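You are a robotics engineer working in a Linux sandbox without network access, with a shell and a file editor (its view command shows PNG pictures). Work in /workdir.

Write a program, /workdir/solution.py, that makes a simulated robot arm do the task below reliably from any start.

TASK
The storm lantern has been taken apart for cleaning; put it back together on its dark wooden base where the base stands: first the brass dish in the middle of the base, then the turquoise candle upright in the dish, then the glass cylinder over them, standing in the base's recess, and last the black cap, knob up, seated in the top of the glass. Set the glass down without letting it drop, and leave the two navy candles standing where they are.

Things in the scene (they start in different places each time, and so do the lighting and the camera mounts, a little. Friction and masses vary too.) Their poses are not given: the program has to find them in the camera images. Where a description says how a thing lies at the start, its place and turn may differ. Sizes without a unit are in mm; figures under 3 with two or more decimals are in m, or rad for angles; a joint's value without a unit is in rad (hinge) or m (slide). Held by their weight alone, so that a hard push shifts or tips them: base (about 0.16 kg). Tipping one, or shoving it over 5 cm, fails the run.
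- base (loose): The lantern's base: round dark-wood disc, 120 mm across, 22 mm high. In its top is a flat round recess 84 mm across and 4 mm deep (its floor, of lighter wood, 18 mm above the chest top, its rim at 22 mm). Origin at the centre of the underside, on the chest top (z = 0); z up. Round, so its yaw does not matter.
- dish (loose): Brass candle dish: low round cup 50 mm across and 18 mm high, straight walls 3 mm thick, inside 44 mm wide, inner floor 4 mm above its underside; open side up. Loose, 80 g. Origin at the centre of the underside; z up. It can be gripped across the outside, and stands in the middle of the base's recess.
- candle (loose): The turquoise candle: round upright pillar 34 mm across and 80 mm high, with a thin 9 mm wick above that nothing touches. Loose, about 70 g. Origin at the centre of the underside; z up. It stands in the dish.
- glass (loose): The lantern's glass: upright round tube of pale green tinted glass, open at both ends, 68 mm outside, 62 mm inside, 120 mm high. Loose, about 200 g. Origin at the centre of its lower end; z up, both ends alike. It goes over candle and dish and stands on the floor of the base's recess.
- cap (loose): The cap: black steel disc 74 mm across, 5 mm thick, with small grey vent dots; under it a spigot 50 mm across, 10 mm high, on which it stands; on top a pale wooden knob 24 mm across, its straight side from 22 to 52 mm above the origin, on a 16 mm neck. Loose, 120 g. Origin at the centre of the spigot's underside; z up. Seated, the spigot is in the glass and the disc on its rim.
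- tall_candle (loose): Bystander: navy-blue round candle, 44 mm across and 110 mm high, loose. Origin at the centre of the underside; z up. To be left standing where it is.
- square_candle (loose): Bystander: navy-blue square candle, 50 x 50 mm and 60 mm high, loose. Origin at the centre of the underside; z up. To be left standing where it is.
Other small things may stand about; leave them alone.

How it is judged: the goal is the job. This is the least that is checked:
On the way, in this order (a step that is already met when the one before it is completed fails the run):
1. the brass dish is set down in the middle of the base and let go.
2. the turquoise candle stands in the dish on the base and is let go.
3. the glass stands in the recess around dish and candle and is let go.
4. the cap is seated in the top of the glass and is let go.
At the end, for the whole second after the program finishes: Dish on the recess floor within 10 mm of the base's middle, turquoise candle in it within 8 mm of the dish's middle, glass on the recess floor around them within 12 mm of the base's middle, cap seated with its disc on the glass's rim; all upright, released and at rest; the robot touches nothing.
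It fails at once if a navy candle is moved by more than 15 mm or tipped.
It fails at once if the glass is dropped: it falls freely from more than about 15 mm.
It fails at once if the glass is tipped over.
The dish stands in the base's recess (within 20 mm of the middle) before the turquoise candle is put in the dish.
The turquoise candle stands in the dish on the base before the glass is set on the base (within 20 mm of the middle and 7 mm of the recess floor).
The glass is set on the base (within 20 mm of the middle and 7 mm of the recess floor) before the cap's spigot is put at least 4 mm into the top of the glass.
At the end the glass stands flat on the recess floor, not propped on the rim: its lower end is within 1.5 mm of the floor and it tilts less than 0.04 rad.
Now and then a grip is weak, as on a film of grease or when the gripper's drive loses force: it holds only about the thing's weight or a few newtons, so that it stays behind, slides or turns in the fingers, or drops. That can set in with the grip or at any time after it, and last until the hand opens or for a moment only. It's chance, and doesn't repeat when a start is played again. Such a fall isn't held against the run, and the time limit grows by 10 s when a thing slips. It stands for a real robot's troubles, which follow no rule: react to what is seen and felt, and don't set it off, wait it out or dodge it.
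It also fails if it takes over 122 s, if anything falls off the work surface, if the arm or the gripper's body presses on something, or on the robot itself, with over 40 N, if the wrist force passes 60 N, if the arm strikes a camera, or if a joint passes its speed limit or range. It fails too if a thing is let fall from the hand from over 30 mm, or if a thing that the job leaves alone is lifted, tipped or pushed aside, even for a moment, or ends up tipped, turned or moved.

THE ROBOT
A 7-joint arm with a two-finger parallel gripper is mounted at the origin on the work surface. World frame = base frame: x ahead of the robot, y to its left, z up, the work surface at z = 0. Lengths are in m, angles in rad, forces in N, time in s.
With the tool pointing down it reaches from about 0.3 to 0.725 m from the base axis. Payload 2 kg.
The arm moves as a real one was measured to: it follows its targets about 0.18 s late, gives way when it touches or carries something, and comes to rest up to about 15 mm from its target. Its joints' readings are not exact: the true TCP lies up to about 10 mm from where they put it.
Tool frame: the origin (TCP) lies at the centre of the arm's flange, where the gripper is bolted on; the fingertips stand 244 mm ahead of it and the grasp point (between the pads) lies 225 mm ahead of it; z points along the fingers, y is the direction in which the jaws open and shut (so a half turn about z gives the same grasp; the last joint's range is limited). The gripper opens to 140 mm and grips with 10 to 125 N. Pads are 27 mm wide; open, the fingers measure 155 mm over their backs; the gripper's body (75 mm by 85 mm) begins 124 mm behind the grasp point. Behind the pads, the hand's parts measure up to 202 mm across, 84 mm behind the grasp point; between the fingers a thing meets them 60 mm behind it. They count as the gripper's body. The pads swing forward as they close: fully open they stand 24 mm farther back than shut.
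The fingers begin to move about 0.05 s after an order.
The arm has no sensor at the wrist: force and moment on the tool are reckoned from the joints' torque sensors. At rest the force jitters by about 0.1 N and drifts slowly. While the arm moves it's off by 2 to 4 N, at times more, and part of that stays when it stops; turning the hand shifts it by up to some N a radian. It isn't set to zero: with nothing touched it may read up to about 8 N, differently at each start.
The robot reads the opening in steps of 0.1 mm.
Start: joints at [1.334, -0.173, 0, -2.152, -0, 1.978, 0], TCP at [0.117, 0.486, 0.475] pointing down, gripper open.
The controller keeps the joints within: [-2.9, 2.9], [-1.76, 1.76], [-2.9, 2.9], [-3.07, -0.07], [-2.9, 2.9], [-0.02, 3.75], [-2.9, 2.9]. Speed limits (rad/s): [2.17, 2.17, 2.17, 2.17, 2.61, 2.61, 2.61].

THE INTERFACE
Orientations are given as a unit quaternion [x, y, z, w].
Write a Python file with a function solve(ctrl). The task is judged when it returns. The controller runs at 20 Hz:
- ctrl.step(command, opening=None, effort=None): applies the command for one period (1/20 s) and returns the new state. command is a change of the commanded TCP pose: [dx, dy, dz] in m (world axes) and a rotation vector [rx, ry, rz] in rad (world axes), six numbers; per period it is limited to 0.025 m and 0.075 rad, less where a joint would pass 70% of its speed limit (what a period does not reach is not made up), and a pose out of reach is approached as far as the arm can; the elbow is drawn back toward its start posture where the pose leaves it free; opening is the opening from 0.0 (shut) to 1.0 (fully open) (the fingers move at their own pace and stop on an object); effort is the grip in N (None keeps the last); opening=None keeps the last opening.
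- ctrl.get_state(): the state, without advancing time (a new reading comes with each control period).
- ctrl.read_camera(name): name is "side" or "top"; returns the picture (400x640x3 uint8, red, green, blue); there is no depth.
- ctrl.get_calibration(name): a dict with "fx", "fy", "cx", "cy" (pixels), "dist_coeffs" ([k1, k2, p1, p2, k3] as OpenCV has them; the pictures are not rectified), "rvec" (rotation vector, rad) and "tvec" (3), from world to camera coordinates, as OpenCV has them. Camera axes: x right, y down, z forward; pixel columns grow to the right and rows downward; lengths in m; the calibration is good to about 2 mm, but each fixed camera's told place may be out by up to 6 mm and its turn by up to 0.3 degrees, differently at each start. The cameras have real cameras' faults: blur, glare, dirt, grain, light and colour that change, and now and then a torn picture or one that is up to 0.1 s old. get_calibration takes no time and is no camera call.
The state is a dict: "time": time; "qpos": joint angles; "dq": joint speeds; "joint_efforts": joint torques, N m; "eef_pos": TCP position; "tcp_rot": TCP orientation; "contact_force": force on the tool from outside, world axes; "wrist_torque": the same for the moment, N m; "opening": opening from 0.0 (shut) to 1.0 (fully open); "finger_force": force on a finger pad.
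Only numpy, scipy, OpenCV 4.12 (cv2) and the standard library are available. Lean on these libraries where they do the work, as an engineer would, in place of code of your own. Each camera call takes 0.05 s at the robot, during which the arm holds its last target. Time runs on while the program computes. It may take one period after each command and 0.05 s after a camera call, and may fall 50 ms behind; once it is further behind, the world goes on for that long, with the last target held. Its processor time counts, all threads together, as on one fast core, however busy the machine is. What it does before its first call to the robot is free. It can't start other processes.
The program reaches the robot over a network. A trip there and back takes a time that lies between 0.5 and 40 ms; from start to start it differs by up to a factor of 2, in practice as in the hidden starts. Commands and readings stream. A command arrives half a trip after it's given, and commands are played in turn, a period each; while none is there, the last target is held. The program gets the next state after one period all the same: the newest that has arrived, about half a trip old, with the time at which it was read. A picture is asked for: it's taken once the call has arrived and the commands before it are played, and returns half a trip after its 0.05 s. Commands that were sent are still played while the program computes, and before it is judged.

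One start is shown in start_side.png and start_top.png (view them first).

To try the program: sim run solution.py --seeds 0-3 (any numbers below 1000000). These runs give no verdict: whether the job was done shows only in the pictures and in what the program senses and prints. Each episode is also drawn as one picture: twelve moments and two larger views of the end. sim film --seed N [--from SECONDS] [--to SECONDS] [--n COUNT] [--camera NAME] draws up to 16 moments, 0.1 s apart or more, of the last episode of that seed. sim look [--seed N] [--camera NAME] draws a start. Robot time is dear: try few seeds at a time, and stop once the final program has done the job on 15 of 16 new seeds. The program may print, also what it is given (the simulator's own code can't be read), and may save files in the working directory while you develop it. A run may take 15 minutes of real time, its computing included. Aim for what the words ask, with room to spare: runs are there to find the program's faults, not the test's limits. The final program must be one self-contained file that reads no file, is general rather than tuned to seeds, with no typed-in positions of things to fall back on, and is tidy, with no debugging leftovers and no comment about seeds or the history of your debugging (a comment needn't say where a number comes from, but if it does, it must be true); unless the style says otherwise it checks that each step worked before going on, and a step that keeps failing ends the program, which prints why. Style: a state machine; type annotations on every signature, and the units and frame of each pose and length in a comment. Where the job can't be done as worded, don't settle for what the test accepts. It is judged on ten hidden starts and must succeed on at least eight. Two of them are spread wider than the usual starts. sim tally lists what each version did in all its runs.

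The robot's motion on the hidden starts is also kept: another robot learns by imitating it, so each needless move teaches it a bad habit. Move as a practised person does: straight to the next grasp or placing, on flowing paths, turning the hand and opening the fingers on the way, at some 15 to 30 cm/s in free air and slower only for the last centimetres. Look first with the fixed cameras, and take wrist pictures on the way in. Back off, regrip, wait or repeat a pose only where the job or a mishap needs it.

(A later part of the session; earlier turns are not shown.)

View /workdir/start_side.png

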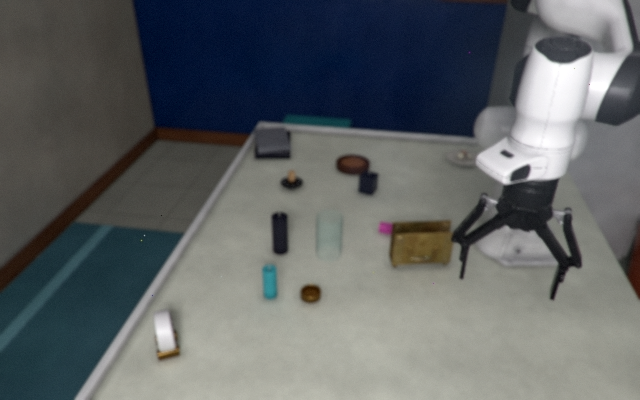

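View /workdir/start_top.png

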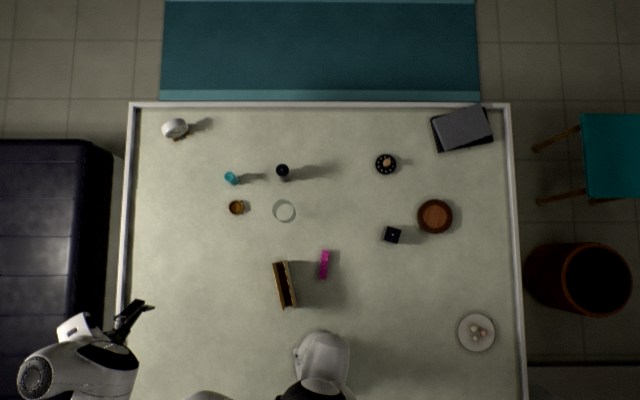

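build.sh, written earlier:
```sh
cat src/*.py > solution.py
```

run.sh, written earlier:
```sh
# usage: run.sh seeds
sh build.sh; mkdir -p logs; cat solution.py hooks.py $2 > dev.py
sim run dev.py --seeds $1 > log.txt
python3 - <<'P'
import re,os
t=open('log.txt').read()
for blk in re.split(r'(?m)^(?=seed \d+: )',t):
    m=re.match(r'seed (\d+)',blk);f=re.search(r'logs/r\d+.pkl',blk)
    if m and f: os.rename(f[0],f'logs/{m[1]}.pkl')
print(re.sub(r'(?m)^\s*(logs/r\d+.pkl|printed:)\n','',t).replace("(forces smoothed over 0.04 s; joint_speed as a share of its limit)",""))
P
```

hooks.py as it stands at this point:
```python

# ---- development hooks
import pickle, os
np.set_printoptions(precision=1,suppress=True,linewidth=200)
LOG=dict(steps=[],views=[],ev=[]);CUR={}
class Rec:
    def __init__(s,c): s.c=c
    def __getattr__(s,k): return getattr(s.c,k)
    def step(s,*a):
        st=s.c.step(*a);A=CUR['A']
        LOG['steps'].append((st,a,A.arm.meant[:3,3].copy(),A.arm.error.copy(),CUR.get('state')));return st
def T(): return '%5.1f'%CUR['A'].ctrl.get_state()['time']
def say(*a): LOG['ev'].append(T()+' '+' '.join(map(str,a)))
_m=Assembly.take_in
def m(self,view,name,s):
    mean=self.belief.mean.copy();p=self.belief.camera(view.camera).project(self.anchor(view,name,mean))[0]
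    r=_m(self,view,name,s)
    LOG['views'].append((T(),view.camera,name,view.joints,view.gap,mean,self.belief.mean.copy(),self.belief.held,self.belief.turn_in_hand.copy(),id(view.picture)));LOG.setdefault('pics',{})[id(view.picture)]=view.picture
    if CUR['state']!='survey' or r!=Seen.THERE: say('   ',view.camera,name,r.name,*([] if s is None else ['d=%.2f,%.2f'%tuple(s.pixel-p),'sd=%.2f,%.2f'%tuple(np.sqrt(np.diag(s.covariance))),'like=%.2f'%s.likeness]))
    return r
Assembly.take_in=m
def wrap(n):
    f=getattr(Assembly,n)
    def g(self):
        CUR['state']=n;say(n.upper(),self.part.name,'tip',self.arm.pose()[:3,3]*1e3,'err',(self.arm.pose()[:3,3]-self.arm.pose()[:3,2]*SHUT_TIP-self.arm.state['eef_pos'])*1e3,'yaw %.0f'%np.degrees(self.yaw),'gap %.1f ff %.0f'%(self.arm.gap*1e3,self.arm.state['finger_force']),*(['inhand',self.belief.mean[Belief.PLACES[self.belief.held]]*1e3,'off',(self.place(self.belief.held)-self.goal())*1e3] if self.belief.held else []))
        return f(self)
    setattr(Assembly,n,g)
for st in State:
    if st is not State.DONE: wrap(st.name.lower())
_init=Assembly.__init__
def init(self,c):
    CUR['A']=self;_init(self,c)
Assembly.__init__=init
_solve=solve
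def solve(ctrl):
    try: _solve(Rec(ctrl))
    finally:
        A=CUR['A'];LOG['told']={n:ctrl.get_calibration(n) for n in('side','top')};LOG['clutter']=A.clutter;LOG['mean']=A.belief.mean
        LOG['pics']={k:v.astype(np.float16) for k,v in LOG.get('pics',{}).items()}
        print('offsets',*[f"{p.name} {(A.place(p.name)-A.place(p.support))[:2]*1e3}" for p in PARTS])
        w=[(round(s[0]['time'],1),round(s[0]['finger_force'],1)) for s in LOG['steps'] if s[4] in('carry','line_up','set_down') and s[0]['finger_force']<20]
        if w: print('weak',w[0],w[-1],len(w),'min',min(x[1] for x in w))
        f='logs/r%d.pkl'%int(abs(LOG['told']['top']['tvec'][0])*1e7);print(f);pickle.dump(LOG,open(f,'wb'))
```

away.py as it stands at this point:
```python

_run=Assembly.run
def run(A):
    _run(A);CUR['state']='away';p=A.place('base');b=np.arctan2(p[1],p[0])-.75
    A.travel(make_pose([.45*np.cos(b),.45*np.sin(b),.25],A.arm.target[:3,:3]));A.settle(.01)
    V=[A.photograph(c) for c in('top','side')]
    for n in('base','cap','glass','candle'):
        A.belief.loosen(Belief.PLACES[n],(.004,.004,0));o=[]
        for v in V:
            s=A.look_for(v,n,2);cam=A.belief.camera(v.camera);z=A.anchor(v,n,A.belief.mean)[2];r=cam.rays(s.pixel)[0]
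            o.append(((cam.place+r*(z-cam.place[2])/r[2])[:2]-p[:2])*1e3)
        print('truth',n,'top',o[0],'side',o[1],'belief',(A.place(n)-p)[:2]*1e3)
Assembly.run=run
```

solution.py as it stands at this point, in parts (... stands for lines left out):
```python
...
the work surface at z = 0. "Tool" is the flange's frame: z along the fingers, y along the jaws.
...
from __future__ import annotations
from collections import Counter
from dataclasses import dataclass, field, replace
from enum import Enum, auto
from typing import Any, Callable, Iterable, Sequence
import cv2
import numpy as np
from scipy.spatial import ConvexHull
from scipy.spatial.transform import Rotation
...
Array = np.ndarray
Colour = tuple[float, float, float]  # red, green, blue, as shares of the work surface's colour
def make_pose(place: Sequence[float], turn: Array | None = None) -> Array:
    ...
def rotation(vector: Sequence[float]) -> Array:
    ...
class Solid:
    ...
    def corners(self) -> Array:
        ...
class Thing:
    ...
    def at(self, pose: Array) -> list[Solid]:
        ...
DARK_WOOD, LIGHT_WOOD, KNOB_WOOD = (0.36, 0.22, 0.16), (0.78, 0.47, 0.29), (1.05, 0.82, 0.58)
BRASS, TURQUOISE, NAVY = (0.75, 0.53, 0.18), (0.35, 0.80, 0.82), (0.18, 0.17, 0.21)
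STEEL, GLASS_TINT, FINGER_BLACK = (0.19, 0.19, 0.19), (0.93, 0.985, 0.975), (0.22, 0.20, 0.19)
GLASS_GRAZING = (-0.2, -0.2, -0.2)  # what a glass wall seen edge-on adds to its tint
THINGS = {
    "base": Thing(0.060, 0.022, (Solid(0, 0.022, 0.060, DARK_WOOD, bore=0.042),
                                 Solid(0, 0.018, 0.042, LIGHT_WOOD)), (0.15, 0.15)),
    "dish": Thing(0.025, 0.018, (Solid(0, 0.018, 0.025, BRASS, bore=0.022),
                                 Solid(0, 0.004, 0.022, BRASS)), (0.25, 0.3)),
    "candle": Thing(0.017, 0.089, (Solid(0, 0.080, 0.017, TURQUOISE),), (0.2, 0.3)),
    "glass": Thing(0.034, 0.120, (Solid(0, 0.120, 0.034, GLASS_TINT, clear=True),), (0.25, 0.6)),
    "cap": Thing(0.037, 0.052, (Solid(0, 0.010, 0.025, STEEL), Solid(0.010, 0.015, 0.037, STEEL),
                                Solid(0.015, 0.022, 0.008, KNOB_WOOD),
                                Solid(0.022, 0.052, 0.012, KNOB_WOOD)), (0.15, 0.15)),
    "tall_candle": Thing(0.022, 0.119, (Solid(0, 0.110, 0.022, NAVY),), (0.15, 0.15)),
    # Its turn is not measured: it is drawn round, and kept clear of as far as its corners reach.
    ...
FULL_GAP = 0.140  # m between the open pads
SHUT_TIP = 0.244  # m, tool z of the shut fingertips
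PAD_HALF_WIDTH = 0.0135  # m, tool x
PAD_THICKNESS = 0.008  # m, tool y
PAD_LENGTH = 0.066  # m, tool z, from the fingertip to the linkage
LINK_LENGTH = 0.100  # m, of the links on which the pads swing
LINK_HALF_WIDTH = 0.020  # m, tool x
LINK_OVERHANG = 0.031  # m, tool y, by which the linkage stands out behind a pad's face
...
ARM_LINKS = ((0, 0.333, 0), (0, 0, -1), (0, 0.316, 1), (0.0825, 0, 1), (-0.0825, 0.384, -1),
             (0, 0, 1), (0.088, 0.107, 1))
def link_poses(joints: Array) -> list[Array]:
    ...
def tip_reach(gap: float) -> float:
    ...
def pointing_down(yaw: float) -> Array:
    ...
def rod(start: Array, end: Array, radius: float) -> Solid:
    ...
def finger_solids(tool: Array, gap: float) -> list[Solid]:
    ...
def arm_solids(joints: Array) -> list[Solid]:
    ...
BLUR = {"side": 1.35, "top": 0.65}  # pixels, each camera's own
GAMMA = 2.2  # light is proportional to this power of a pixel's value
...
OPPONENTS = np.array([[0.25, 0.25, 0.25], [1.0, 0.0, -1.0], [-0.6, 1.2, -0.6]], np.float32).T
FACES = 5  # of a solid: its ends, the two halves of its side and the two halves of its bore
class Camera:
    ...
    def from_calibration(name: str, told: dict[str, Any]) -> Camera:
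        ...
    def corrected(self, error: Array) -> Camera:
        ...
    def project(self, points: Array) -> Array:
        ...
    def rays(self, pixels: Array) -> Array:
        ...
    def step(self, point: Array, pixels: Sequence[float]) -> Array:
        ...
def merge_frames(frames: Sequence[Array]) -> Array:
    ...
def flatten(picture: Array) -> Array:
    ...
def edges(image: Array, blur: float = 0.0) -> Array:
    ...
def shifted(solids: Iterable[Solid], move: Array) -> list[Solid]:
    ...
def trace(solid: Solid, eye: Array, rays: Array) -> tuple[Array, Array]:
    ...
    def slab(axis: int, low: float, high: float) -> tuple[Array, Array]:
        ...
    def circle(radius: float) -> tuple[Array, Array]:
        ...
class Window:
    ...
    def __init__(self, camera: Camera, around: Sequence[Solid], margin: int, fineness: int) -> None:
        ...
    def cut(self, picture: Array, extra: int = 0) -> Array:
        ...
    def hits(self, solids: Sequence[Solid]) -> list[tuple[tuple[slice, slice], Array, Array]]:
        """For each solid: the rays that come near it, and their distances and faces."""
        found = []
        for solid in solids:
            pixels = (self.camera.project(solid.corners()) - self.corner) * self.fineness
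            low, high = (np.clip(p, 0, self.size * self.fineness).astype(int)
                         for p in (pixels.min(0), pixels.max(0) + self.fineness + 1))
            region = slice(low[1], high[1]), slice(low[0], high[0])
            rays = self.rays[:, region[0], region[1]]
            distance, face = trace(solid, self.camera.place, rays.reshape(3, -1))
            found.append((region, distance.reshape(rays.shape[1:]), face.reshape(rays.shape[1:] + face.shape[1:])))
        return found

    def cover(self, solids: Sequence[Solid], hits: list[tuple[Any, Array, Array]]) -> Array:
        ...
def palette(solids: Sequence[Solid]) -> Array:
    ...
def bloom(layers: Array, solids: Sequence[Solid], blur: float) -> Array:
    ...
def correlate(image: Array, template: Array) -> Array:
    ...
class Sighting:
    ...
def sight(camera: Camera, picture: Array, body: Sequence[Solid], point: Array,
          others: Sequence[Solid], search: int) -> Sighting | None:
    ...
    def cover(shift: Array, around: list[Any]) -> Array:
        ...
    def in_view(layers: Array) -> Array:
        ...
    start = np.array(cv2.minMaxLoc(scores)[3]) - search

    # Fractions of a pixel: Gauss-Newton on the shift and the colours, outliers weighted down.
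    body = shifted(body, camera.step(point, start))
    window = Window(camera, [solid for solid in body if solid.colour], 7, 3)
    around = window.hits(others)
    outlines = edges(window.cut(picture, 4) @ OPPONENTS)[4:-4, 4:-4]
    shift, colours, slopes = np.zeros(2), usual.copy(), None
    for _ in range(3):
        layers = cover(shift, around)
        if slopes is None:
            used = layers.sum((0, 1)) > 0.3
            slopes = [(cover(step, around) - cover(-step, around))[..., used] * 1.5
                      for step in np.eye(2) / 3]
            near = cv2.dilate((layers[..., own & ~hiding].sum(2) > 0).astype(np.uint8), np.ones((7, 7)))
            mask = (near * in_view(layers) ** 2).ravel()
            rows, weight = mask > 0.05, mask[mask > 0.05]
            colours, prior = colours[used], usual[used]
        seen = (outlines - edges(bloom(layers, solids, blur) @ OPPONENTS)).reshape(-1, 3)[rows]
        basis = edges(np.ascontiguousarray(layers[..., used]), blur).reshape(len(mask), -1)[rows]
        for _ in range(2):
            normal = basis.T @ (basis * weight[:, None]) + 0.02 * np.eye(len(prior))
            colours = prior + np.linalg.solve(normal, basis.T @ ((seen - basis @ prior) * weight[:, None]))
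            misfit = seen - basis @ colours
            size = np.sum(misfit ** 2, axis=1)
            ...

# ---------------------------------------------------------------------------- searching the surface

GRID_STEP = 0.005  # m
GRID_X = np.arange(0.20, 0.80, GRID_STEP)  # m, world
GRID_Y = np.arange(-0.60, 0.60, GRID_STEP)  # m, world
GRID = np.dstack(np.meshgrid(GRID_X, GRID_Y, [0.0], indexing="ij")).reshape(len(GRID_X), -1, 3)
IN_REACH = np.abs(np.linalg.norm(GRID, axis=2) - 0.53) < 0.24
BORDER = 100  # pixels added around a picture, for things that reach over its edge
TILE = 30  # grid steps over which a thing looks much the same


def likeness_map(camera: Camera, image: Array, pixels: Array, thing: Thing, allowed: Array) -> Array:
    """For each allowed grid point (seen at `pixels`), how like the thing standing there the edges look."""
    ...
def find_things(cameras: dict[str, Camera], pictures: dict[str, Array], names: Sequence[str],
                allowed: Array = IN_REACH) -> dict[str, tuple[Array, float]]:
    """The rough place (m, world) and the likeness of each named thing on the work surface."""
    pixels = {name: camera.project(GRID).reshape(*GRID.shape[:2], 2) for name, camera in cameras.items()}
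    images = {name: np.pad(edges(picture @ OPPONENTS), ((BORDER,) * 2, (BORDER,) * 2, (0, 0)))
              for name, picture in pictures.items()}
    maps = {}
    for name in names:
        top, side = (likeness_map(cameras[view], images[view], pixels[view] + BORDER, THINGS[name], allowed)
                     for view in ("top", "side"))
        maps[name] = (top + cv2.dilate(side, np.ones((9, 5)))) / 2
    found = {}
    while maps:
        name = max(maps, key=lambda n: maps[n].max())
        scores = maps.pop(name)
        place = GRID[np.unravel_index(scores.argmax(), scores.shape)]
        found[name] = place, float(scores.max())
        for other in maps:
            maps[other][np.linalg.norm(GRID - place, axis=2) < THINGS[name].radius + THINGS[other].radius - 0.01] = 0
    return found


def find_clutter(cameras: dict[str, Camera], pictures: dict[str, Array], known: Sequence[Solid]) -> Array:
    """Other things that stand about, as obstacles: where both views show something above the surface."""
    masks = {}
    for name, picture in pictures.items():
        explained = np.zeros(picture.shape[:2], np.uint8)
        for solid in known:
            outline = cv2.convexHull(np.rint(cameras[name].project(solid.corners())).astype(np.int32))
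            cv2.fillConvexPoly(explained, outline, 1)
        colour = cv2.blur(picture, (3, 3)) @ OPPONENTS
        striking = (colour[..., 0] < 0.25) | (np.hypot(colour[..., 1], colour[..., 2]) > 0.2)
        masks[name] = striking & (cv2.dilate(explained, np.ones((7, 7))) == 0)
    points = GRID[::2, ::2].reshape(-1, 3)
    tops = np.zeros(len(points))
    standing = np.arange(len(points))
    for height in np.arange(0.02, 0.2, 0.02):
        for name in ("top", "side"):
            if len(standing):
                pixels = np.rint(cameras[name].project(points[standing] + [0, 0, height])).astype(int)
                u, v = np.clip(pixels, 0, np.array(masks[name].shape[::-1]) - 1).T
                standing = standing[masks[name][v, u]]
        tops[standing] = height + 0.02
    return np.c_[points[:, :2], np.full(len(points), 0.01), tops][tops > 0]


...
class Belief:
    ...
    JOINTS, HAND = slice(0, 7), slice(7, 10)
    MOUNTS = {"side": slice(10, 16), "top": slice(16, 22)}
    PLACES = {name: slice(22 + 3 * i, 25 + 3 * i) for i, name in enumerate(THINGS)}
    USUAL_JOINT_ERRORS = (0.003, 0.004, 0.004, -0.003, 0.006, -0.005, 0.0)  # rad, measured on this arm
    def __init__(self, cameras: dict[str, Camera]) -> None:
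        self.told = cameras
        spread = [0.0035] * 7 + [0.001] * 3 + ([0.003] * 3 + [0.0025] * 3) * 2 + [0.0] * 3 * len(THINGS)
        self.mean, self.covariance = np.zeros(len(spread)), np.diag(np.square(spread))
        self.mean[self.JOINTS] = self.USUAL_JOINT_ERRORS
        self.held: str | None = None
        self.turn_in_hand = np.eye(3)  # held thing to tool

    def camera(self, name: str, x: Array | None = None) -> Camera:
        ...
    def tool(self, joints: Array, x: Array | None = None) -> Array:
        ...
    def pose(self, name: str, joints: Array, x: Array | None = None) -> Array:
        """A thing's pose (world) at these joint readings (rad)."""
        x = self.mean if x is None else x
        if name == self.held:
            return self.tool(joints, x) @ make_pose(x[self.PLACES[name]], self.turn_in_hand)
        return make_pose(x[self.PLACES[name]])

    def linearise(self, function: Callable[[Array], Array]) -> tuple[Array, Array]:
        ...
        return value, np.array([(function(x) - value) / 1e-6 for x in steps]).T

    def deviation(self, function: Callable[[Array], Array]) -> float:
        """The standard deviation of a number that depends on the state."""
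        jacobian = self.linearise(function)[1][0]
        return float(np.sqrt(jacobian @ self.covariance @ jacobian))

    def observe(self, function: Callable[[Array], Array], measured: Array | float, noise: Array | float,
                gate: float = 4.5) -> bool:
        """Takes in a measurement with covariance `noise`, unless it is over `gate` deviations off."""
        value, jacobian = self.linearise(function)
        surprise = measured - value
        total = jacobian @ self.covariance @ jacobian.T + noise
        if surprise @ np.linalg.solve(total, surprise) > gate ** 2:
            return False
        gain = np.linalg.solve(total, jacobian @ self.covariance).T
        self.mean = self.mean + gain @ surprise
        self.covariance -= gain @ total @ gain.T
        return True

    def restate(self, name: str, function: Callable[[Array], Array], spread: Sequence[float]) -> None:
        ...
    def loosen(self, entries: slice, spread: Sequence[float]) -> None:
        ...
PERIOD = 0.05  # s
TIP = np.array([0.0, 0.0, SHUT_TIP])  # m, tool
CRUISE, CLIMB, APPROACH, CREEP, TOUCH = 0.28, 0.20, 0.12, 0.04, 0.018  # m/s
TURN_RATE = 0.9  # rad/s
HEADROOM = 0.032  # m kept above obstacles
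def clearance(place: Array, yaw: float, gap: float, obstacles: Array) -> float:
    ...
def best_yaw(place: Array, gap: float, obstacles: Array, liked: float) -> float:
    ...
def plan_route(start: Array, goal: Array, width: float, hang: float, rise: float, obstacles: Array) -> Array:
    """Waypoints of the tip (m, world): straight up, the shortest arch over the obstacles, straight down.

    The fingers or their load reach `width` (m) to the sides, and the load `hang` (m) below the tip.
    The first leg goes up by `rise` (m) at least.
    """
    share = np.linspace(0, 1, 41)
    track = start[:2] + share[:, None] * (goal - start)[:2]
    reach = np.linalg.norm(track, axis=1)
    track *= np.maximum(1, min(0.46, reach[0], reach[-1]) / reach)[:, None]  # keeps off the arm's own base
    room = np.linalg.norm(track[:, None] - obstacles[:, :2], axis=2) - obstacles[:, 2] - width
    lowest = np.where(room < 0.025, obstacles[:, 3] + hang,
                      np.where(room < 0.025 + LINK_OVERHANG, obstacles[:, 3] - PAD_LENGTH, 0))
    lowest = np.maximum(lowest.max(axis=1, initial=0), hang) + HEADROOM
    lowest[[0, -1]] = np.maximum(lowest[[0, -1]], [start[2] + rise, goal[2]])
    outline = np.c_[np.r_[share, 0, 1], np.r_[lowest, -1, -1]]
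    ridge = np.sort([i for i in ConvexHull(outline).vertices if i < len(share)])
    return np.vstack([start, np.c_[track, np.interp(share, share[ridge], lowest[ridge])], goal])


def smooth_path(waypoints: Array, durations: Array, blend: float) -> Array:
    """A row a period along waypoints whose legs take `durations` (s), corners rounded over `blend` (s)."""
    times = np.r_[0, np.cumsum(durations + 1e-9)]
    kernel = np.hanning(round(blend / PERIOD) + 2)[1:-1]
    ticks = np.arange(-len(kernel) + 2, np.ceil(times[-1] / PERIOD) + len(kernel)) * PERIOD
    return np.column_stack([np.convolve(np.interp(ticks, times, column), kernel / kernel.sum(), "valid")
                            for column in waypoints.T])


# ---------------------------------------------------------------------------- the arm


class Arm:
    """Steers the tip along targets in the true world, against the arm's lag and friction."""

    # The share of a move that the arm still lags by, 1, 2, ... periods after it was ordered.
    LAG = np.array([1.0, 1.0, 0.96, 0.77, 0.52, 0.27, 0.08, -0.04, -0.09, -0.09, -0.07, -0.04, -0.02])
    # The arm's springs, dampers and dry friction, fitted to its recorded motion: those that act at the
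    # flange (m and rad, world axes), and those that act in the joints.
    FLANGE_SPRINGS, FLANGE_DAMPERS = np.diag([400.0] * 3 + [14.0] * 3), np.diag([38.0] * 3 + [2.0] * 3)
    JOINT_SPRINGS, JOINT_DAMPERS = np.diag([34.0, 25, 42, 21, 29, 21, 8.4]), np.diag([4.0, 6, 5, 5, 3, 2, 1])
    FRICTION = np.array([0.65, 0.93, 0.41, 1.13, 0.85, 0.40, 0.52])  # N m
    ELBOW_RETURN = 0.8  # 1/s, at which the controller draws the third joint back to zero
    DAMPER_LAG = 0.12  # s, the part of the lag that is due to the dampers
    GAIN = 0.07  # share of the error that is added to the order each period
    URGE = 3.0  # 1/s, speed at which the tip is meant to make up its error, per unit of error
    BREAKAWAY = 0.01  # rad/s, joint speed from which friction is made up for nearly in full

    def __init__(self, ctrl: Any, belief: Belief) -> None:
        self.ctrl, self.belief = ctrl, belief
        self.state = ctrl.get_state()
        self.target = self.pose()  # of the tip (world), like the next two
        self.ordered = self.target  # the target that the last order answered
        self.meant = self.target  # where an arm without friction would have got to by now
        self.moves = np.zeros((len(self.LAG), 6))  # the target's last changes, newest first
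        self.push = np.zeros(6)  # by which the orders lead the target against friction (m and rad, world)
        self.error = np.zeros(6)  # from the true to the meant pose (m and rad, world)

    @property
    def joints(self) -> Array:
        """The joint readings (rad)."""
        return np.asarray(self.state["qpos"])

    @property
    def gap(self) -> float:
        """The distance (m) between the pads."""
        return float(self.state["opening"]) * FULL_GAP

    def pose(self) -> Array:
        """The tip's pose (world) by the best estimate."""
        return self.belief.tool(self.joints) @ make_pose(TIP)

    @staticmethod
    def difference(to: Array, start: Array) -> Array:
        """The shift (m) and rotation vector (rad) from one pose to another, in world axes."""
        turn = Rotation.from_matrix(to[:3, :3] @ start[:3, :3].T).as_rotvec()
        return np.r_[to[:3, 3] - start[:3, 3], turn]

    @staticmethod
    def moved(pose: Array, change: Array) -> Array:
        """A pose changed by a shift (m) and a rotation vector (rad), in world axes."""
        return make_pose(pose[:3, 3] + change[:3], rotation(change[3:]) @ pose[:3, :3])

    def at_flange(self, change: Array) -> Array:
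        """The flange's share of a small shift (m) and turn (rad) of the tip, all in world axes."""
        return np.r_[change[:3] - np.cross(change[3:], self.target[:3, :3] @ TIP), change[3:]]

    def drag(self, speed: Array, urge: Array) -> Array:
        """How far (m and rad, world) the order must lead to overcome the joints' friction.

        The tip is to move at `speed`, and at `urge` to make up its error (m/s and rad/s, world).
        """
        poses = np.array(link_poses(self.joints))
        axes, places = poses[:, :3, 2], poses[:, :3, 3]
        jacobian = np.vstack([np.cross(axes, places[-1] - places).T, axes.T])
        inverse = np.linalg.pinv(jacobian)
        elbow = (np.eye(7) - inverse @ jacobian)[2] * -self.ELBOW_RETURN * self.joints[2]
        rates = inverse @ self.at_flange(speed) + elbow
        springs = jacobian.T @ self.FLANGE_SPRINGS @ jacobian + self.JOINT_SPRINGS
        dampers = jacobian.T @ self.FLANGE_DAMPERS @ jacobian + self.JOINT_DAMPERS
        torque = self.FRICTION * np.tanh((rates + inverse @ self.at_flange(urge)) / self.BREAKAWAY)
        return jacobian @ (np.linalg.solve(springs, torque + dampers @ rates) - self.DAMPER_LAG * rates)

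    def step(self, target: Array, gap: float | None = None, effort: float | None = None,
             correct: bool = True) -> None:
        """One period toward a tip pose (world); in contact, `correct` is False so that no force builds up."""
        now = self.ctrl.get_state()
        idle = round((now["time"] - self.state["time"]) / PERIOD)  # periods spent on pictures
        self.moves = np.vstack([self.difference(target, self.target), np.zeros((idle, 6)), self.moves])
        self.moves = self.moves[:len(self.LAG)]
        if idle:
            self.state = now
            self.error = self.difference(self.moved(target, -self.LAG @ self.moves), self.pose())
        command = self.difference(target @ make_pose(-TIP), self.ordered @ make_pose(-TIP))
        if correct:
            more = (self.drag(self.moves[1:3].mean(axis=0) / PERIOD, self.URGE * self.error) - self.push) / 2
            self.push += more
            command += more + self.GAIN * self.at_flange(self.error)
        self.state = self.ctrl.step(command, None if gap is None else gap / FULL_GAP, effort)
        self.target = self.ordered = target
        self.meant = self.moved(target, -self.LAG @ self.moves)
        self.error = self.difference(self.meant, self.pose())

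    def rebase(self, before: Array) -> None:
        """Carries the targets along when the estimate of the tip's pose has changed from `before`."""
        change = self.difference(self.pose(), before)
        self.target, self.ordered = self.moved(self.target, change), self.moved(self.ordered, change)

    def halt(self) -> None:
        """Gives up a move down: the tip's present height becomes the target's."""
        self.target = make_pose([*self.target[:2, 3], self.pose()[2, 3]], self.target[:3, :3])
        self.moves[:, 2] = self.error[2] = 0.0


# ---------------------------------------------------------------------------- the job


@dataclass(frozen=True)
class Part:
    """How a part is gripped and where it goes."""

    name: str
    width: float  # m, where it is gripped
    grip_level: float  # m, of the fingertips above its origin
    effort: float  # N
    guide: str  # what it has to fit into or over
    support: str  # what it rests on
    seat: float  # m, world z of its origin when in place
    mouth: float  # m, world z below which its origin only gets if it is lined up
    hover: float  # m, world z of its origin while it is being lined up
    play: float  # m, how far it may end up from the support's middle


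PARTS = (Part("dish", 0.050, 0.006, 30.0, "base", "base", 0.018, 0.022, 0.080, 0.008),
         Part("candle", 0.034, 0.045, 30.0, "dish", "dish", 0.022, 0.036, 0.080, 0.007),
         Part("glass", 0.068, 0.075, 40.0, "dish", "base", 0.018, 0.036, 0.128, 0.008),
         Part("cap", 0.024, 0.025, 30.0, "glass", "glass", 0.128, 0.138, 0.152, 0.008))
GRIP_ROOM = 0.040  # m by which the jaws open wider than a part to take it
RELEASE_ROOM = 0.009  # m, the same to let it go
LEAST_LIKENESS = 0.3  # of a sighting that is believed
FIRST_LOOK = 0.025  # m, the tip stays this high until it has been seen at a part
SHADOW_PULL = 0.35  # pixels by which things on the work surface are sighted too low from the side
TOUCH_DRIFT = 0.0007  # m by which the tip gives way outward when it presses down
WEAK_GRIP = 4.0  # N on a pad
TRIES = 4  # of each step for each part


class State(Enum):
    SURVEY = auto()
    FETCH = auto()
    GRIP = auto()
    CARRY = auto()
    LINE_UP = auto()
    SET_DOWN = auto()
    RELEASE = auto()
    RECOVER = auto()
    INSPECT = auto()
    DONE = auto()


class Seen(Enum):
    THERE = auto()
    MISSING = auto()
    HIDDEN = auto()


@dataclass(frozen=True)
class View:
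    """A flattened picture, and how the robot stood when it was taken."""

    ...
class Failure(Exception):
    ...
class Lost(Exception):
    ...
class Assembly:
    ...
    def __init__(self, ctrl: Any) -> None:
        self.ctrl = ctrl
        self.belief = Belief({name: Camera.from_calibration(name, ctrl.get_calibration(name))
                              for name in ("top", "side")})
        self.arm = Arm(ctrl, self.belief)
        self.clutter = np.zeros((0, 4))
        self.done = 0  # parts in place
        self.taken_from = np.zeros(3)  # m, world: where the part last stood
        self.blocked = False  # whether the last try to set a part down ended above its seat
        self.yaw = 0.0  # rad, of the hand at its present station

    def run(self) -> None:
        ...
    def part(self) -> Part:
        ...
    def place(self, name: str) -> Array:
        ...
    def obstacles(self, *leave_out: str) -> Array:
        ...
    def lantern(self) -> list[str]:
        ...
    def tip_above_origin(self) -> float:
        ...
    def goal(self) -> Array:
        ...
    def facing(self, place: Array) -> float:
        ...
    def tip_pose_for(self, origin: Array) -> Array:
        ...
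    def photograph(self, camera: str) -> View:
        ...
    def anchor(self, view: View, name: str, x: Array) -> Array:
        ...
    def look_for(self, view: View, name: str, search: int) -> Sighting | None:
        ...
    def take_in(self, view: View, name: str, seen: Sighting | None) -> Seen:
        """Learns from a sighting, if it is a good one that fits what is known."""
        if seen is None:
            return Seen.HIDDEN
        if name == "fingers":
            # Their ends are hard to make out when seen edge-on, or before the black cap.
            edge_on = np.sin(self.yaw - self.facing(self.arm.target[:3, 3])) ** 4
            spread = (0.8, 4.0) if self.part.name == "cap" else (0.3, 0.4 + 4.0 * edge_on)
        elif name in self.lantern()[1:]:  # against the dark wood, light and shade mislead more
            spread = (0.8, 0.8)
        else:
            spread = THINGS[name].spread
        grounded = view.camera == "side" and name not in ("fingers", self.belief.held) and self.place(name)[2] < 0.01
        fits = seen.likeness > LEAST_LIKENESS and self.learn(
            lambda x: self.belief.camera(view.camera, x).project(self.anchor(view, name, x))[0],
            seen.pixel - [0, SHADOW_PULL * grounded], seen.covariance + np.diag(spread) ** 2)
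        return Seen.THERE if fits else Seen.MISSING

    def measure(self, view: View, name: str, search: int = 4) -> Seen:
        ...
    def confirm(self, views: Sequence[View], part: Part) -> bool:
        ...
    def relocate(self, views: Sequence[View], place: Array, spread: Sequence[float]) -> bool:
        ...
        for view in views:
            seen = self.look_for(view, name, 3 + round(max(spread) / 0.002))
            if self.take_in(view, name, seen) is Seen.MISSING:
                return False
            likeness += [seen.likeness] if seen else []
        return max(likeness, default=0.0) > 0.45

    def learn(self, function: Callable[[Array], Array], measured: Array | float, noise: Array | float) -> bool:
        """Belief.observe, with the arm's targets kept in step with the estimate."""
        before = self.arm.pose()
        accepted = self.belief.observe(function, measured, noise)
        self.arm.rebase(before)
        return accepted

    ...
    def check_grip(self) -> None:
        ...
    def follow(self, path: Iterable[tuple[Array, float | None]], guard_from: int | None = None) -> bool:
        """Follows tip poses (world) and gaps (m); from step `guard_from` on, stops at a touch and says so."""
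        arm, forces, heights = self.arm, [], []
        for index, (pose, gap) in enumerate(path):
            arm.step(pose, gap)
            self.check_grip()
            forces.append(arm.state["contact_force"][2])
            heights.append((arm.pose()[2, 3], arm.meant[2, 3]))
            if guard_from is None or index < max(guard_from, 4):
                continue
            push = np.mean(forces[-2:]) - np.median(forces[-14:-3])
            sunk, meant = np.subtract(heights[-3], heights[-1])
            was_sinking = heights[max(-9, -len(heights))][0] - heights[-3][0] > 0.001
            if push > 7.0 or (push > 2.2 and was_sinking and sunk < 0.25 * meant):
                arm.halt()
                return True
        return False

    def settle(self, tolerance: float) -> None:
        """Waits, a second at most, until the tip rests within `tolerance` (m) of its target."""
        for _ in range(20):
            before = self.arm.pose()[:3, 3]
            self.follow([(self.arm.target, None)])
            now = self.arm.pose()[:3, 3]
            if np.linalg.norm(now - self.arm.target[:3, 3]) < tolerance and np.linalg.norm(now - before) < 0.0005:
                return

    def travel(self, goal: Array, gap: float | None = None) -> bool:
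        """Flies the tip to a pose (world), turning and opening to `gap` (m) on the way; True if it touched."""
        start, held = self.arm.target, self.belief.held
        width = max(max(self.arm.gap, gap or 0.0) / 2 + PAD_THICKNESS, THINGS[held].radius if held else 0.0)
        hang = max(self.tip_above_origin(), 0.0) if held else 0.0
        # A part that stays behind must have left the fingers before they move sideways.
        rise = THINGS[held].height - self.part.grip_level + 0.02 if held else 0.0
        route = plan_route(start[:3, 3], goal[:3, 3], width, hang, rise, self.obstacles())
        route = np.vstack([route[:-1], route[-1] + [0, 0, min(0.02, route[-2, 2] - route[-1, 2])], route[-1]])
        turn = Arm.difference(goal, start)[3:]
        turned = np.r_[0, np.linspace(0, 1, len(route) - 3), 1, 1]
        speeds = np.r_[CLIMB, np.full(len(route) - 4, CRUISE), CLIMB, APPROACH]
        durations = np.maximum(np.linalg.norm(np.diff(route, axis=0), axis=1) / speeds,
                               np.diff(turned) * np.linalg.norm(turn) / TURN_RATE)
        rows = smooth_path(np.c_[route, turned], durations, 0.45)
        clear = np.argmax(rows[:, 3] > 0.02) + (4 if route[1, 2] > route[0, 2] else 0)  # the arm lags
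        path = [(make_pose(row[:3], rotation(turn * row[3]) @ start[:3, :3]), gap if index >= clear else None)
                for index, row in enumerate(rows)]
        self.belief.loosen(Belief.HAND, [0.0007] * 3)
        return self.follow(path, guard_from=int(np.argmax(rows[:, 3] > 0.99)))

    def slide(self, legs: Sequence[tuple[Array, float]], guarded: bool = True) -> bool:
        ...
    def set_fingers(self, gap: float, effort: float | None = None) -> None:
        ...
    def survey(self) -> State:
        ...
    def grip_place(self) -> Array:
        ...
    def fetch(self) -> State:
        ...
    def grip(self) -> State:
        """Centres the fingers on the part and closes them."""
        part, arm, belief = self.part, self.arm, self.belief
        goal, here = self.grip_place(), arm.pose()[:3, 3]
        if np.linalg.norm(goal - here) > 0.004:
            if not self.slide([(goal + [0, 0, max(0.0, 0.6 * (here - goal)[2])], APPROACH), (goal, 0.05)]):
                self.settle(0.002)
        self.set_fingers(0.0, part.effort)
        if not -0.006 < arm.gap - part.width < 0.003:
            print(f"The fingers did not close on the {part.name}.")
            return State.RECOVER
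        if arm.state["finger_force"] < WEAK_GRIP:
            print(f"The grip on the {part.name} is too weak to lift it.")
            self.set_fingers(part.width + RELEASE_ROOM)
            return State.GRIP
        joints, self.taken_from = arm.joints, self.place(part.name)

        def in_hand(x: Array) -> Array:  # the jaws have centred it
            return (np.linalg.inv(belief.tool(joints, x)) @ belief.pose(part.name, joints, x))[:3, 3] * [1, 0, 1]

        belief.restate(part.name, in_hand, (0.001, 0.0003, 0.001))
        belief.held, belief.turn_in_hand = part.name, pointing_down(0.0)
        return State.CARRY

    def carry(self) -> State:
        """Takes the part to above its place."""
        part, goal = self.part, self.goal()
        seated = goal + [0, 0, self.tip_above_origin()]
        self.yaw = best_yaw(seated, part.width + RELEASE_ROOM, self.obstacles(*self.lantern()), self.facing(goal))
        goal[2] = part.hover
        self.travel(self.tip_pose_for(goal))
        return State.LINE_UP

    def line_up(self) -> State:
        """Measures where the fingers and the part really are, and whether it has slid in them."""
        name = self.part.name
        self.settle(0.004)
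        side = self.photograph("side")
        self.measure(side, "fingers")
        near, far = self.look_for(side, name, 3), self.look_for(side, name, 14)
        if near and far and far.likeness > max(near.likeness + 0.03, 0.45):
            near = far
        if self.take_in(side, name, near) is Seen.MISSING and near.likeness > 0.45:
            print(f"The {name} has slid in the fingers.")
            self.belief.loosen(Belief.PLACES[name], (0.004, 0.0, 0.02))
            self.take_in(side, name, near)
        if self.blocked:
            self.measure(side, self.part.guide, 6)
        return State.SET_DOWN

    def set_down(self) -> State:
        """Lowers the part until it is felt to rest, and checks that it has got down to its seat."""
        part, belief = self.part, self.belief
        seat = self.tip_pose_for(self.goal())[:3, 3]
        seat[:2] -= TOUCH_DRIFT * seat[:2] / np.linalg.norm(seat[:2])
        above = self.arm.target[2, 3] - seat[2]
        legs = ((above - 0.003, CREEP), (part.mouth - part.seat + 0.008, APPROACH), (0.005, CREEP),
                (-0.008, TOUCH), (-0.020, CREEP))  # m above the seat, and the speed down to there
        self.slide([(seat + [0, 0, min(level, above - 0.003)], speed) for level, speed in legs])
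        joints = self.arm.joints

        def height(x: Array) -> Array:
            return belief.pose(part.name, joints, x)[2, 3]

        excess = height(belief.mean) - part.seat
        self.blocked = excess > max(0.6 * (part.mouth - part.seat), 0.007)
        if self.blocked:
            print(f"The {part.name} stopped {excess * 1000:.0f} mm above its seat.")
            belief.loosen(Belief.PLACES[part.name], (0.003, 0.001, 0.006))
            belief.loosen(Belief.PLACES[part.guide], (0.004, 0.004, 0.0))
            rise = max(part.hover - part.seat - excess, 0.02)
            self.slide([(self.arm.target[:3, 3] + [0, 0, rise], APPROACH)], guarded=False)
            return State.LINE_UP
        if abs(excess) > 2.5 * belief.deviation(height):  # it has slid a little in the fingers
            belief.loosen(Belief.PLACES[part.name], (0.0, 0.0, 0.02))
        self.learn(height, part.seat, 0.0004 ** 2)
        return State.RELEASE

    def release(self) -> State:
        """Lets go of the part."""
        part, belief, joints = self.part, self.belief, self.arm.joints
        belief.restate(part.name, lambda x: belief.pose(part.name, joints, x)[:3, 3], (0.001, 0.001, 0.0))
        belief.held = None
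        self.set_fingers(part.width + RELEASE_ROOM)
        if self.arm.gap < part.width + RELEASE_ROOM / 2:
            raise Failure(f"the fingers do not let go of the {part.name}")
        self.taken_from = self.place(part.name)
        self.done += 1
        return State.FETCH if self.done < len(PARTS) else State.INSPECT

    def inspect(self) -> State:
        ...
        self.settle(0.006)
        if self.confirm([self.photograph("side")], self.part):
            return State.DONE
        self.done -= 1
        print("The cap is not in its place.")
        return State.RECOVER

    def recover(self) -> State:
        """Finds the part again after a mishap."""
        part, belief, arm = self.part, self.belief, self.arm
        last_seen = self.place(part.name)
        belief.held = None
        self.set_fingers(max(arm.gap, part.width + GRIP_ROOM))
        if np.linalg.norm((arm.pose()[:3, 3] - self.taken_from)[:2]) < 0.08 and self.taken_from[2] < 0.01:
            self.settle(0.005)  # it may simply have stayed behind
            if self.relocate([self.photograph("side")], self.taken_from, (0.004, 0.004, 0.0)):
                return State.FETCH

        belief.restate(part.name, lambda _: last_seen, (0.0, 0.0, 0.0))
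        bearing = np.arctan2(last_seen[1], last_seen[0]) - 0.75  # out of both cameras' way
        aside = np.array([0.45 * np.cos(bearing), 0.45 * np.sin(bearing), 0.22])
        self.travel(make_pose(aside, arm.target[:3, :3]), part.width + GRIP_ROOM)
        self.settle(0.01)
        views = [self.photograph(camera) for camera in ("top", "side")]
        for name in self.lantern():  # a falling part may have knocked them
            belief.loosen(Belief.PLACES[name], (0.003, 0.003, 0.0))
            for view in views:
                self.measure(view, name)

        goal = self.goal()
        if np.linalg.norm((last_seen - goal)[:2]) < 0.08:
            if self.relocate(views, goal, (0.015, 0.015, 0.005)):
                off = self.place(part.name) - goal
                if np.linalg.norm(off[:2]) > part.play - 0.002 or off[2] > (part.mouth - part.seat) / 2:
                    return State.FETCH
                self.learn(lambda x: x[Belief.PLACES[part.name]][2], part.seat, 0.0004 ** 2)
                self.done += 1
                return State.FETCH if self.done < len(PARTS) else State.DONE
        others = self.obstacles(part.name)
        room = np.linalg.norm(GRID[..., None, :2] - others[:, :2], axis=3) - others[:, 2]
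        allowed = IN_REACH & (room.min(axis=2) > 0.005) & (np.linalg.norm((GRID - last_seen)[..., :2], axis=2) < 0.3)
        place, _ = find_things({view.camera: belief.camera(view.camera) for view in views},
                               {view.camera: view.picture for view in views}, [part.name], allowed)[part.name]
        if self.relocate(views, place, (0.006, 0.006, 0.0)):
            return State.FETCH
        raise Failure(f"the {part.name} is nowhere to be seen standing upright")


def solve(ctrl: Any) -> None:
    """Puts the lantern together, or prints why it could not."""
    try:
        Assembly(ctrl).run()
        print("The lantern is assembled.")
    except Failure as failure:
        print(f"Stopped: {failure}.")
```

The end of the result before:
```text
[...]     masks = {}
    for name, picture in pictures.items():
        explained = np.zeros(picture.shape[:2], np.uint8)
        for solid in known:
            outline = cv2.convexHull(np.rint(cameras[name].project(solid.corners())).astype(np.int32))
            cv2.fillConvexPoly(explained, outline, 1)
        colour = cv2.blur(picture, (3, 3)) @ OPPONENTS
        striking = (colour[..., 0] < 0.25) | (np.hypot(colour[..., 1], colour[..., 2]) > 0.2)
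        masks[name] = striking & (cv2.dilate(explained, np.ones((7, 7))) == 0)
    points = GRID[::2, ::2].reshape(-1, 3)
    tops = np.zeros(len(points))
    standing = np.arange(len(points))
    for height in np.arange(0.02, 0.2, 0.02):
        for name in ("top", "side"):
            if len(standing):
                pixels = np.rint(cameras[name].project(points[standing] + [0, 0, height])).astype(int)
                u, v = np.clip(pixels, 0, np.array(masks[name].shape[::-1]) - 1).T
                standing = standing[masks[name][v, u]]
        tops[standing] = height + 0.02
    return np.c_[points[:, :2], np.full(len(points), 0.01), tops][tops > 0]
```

```bash
cd /workdir; python3 - <<'E'
def edit(p,*prs):
    s=open(p).read()
    for a,b in prs:
        assert a in s,(p,a); s=s.replace(a,b)
    open(p,'w').write(s)
edit('src/c_belief.py',("        self.turn_in_hand = np.eye(3)  # held thing to tool\n",""),("self.turn_in_hand","pointing_down(0.0)"))
edit('src/b_vision.py',
("            found.append((region, distance.reshape(rays.shape[1:]), face.reshape(rays.shape[1:] + face.shape[1:])))\n","            shape = rays.shape[1:]\n            found.append((region, distance.reshape(shape), face.reshape(shape + face.shape[1:])))\n"),
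('''        for other in maps:
            maps[other][np.linalg.norm(GRID - place, axis=2) < THINGS[name].radius + THINGS[other].radius - 0.01] = 0
''','''        room = np.linalg.norm(GRID - place, axis=2) - THINGS[name].radius  # m
        for other in maps:
            maps[other][room < THINGS[other].radius - 0.01] = 0
'''),
('''    shift, colours, slopes = np.zeros(2), usual.copy(), None
    for _ in range(3):
        layers = cover(shift, around)
        if slopes is None:
            used = layers.sum((0, 1)) > 0.3
            slopes = [(cover(step, around) - cover(-step, around))[..., used] * 1.5
                      for step in np.eye(2) / 3]
            near = cv2.dilate((layers[..., own & ~hiding].sum(2) > 0).astype(np.uint8), np.ones((7, 7)))
            mask = (near * in_view(layers) ** 2).ravel()
            rows, weight = mask > 0.05, mask[mask > 0.05]
            colours, prior = colours[used], usual[used]
''','''    shift = np.zeros(2)  # pixels
    layers = cover(shift, around)
    used = layers.sum((0, 1)) > 0.3
    slopes = [(cover(step, around) - cover(-step, around))[..., used] * 1.5 for step in np.eye(2) / 3]
    near = cv2.dilate((layers[..., own & ~hiding].sum(2) > 0).astype(np.uint8), np.ones((7, 7)))
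    mask = (near * in_view(layers) ** 2).ravel()
    rows, weight, prior = mask > 0.05, mask[mask > 0.05], usual[used]
    if len(weight) < 30:
        return None
    for _ in range(3):
        if shift.any():
            layers = cover(shift, around)
'''),
("IN_REACH = np.abs(np.linalg.norm(GRID, axis=2) - 0.53) < 0.24","IN_REACH = np.abs(np.linalg.norm(GRID, axis=2) - 0.53) < 0.24  # 0.29 to 0.77 m from the arm's axis"),
("    for height in np.arange(0.02, 0.2, 0.02):\n","    for height in np.arange(0.02, 0.2, 0.02):  # m, world z\n"),
("np.full(len(points), 0.01), tops][tops > 0]","np.full(len(points), 0.01), tops][tops > 0]  # x, y, radius, top (m, world)"))
edit('src/d_motion.py',('idle = round((now["time"] - self.state["time"]) / PERIOD)','idle = max(0, round((now["time"] - self.state["time"]) / PERIOD))'),
("    room = np.linalg.norm(track[:, None] - obstacles[:, :2], axis=2) - obstacles[:, 2] - width\n","    room = np.linalg.norm(track[:, None] - obstacles[:, :2], axis=2) - obstacles[:, 2] - width  # m\n"))
s=open('src/e_job.py').read();a=s.index("    def recover(self");b=s.index("def solve(")
s=s[:a]+'''    def recover(self) -> State:
        """Opens the fingers after a mishap, and looks whether the part has simply stayed behind."""
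        part, arm = self.part, self.arm
        last_seen = self.place(part.name)  # m, world, like the next
        stood = self.taken_from if self.belief.held else last_seen
        self.belief.held = None
        self.set_fingers(max(arm.gap, part.width + GRIP_ROOM))
        if stood[2] < 0.01 and np.linalg.norm((last_seen - stood)[:2]) < 0.08:
            self.settle(0.005)
            if self.relocate([self.photograph("side")], stood, (0.004, 0.004, 0.0)):
                return State.FETCH
        self.belief.restate(part.name, lambda _: last_seen, (0.0, 0.0, 0.0))
        return State.SEARCH

    def search(self) -> State:
        """Swings the arm out of the cameras' way, and finds the part on the lantern or beside it."""
        part, belief = self.part, self.belief
        last_seen = self.place(part.name)  # m, world
        bearing = np.arctan2(last_seen[1], last_seen[0]) - 0.75  # rad about the arm's axis
        aside = np.array([0.45 * np.cos(bearing), 0.45 * np.sin(bearing), 0.22])  # m, world
        self.travel(make_pose(aside, self.arm.target[:3, :3]), part.width + GRIP_ROOM)
        self.settle(0.01)
        views = [self.photograph(camera) for camera in ("top", "side")]
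        for name in self.lantern():  # a falling part may have knocked them
            belief.loosen(Belief.PLACES[name], (0.003, 0.003, 0.0))
            for view in views:
                self.measure(view, name)

        goal = self.goal()
        if np.linalg.norm((last_seen - goal)[:2]) < 0.08 and self.relocate(views, goal, (0.015, 0.015, 0.005)):
            off = self.place(part.name) - goal  # m, world
            if np.linalg.norm(off[:2]) > part.play - 0.002 or off[2] > (part.mouth - part.seat) / 2:
                return State.FETCH
            self.learn(lambda x: x[Belief.PLACES[part.name]][2], part.seat, SEAT_SPREAD ** 2)
            self.done += 1
            return State.FETCH if self.done < len(PARTS) else State.DONE

        others = self.obstacles(part.name)
        room = np.min(np.linalg.norm(GRID[..., None, :2] - others[:, :2], axis=3) - others[:, 2], axis=2)  # m
        allowed = IN_REACH & (room > 0.005) & (np.linalg.norm((GRID - last_seen)[..., :2], axis=2) < 0.3)
        found = find_things({view.camera: belief.camera(view.camera) for view in views},
                            {view.camera: view.picture for view in views}, [part.name], allowed)
        if self.relocate(views, found[part.name][0], (0.006, 0.006, 0.0)):
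            return State.FETCH
        raise Failure(f"the {part.name} is nowhere to be seen standing upright")


'''+s[b:];open('src/e_job.py','w').write(s)
edit('src/e_job.py',("    RECOVER = auto()\n    INSPECT = auto()\n","    INSPECT = auto()\n    RECOVER = auto()\n    SEARCH = auto()\n"),
("        self.taken_from = self.place(part.name)\n        self.done","        self.done"),
("belief.held, belief.turn_in_hand = part.name, pointing_down(0.0)","belief.held = part.name"),
("(0.004, 0.0, 0.02)","(0.002, 0.0, 0.02)"),("part.seat, 0.0004 ** 2","part.seat, SEAT_SPREAD ** 2"),
("WEAK_GRIP = 4.0","SEAT_SPREAD = 0.0005  # m, how well the height of a resting part is known\nWEAK_GRIP = 4.0"),
("m, world: where the part last stood","m, world: where the held part stood"),
('''        grounded = view.camera == "side" and name not in ("fingers", self.belief.held) and self.place(name)[2] < 0.01
''','''        standing = name not in ("fingers", self.belief.held) and self.place(name)[2] < 0.01
        pull = SHADOW_PULL if standing and view.camera == "side" else 0.0
'''),("SHADOW_PULL * grounded","pull"),
("measured: Array | float, noise: Array | float) -> bool:","measured: Array | float,\n              noise: Array | float) -> bool:"),
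('''            now = self.arm.pose()[:3, 3]
            if np.linalg.norm(now - self.arm.target[:3, 3]) < tolerance and np.linalg.norm(now - before) < 0.0005:
''','''            now, target = self.arm.pose()[:3, 3], self.arm.target[:3, 3]  # m, world
            if np.linalg.norm(now - target) < tolerance and np.linalg.norm(now - before) < 0.0005:
'''),
("Flies the tip to a pose (world), turning and opening to `gap` (m) on the way; True if it touched.","Flies the tip to a pose (world), opening to `gap` (m) on the way; True if it touched."),
('''        self.yaw = best_yaw(seated, part.width + RELEASE_ROOM, self.obstacles(*self.lantern()), self.facing(goal))
''','''        around = self.obstacles(*self.lantern())
        self.yaw = best_yaw(seated, part.width + RELEASE_ROOM, around, self.facing(goal))
'''),("seated = goal + [0, 0, self.tip_above_origin()]","seated = goal + [0, 0, self.tip_above_origin()]  # the tip's place (m, world) at release"),
('''        def in_hand(x: Array) -> Array:  # the jaws have centred it
            return (np.linalg.inv(belief.tool(joints, x)) @ belief.pose(part.name, joints, x))[:3, 3] * [1, 0, 1]
''','''        def in_hand(x: Array) -> Array:
            """The part's origin (m, tool), which the jaws have centred between them."""
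            pose = np.linalg.inv(belief.tool(joints, x)) @ belief.pose(part.name, joints, x)
            return pose[:3, 3] * [1, 0, 1]
'''),
("        def height(x: Array) -> Array:\n","        def height(x: Array) -> Array:\n            \"\"\"World z (m) of the part's origin.\"\"\"\n"),
("        seat = self.tip_pose_for(self.goal())[:3, 3]\n","        seat = self.tip_pose_for(self.goal())[:3, 3]  # the tip's place (m, world) with the part seated\n"),
("above = self.arm.target[2, 3] - seat[2]\n","above = self.arm.target[2, 3] - seat[2]  # m\n"),("excess = height(belief.mean) - part.seat\n","excess = height(belief.mean) - part.seat  # m\n"),
("goal, here = self.grip_place(), arm.pose()[:3, 3]\n","goal, here = self.grip_place(), arm.pose()[:3, 3]  # m, world\n"),
("np.median(forces[-14:-3])\n","np.median(forces[-14:-3])  # N, upward\n"),("heights[-3], heights[-1])\n","heights[-3], heights[-1])  # m in two periods\n"),
("        width = max(max(","        # Lengths in m, as plan_route takes them.\n        width = max(max("),
("        turn = Arm.difference(goal, start)[3:]\n        turned = np.r_[0, np.linspace(0, 1, len(route) - 3), 1, 1]\n","        turn = Arm.difference(goal, start)[3:]  # rad, world\n        turned = np.r_[0, np.linspace(0, 1, len(route) - 3), 1, 1]  # share of it at each waypoint\n"),
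("        clear = np.argmax(rows[:, 3] > 0.02) + (4 if route[1, 2] > route[0, 2] else 0)  # the arm lags\n","        # The fingers wait until the lagging arm has lifted them clear.\n        clear = np.argmax(rows[:, 3] > 0.02) + (4 if route[1, 2] > route[0, 2] else 0)\n"),
("            spread = THINGS[name].spread\n","            spread = THINGS[name].spread  # pixels\n"),
("class State(Enum):\n","class State(Enum):\n    \"\"\"The steps of the job; FETCH to RELEASE are gone through once for each part.\"\"\"\n\n"),
("class Seen(Enum):\n","class Seen(Enum):\n    \"\"\"What a look for a thing came to.\"\"\"\n\n"))
edit('hooks.py',("self.belief.turn_in_hand.copy()","None"))
edit('away.py',("s=A.look_for(v,n,2);","s=A.look_for(v,n,2)\n            if not s: o.append(None);continue\n            "),("('base','cap','glass','candle')","('base','cap')"))
E
sh build.sh; awk 'length>112{print FNR": "length}' solution.py; python3 - <<'E'
import ast
t=ast.parse(open('/workdir/solution.py').read())
print([n.name for n in ast.walk(t) if isinstance(n,ast.FunctionDef) and (n.returns is None or any(a.annotation is None and a.arg!='self' for a in n.args.args))])
E
sed -i 's/^FAULTS=.*/FAULTS=[dict(dish=1.0,candle=0.0,glass=0.0,cap=0.9),{},{}]/' inject.py; echo 0 > fault.txt; cat inject.py away.py > both.py; sh run.sh 43 both.py | grep -v drawn;  sh run.sh 32,50 away.py | grep -v drawn
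```

```text
[]
seed 43: ran (80.24 s, 3.42 s of it while the program computed)
  peaks : {'wrist_N': 11.34, 'joint_speed': 0.37}
    faults {'dish': 1.0, 'candle': 0.0, 'glass': 0.0, 'cap': 0.9}
    The dish slipped out of the fingers.
    The candle slipped out of the fingers.
    The glass slipped out of the fingers.
    The cap slipped out of the fingers.
    truth base top [-0.4 -1.1] side [-0.5  1.1] belief [0. 0.]
    truth cap top [2.2 2.5] side [2.4 3.4] belief [2.3 2.6]
    The lantern is assembled.
    offsets dish [ 7.4 10.3] candle [-5.4 -6.4] glass [3.1 3.9] cap [-0.8 -1.3]
    weak (8.9, 19.5) (61.6, 0.0) 58 min 0.0
1 run

seed 32: ran (46.96 s, 3.67 s of it while the program computed)
  peaks : {'wrist_N': 6.45, 'joint_speed': 0.31}
    truth base top [ 0.4 -0.7] side [-0.5  1.9] belief [0. 0.]
    truth cap top [0.7 2.2] side [0.5 4.3] belief [1.3 2.3]
    The lantern is assembled.
    offsets dish [0.4 3.1] candle [-0.1 -0.1] glass [1.2 2.9] cap [ 0.  -0.6]
    weak (20.2, 12.3) (20.2, 12.3) 1 min 12.3
seed 50: ran (44.13 s, 3.6 s of it while the program computed)
  peaks : {'wrist_N': 3.85, 'joint_speed': 0.4}
    truth base top [ 0.1 -0.9] side [-0.2  1.3] belief [0. 0.]
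    truth cap top [0.4 1.6] side [0.3 2.3] belief [0.4 1.4]
    The lantern is assembled.
    offsets dish [1.1 1.5] candle [-0.5 -0.7] glass [1.4 1.4] cap [-0.9 -0. ]
2 run
```

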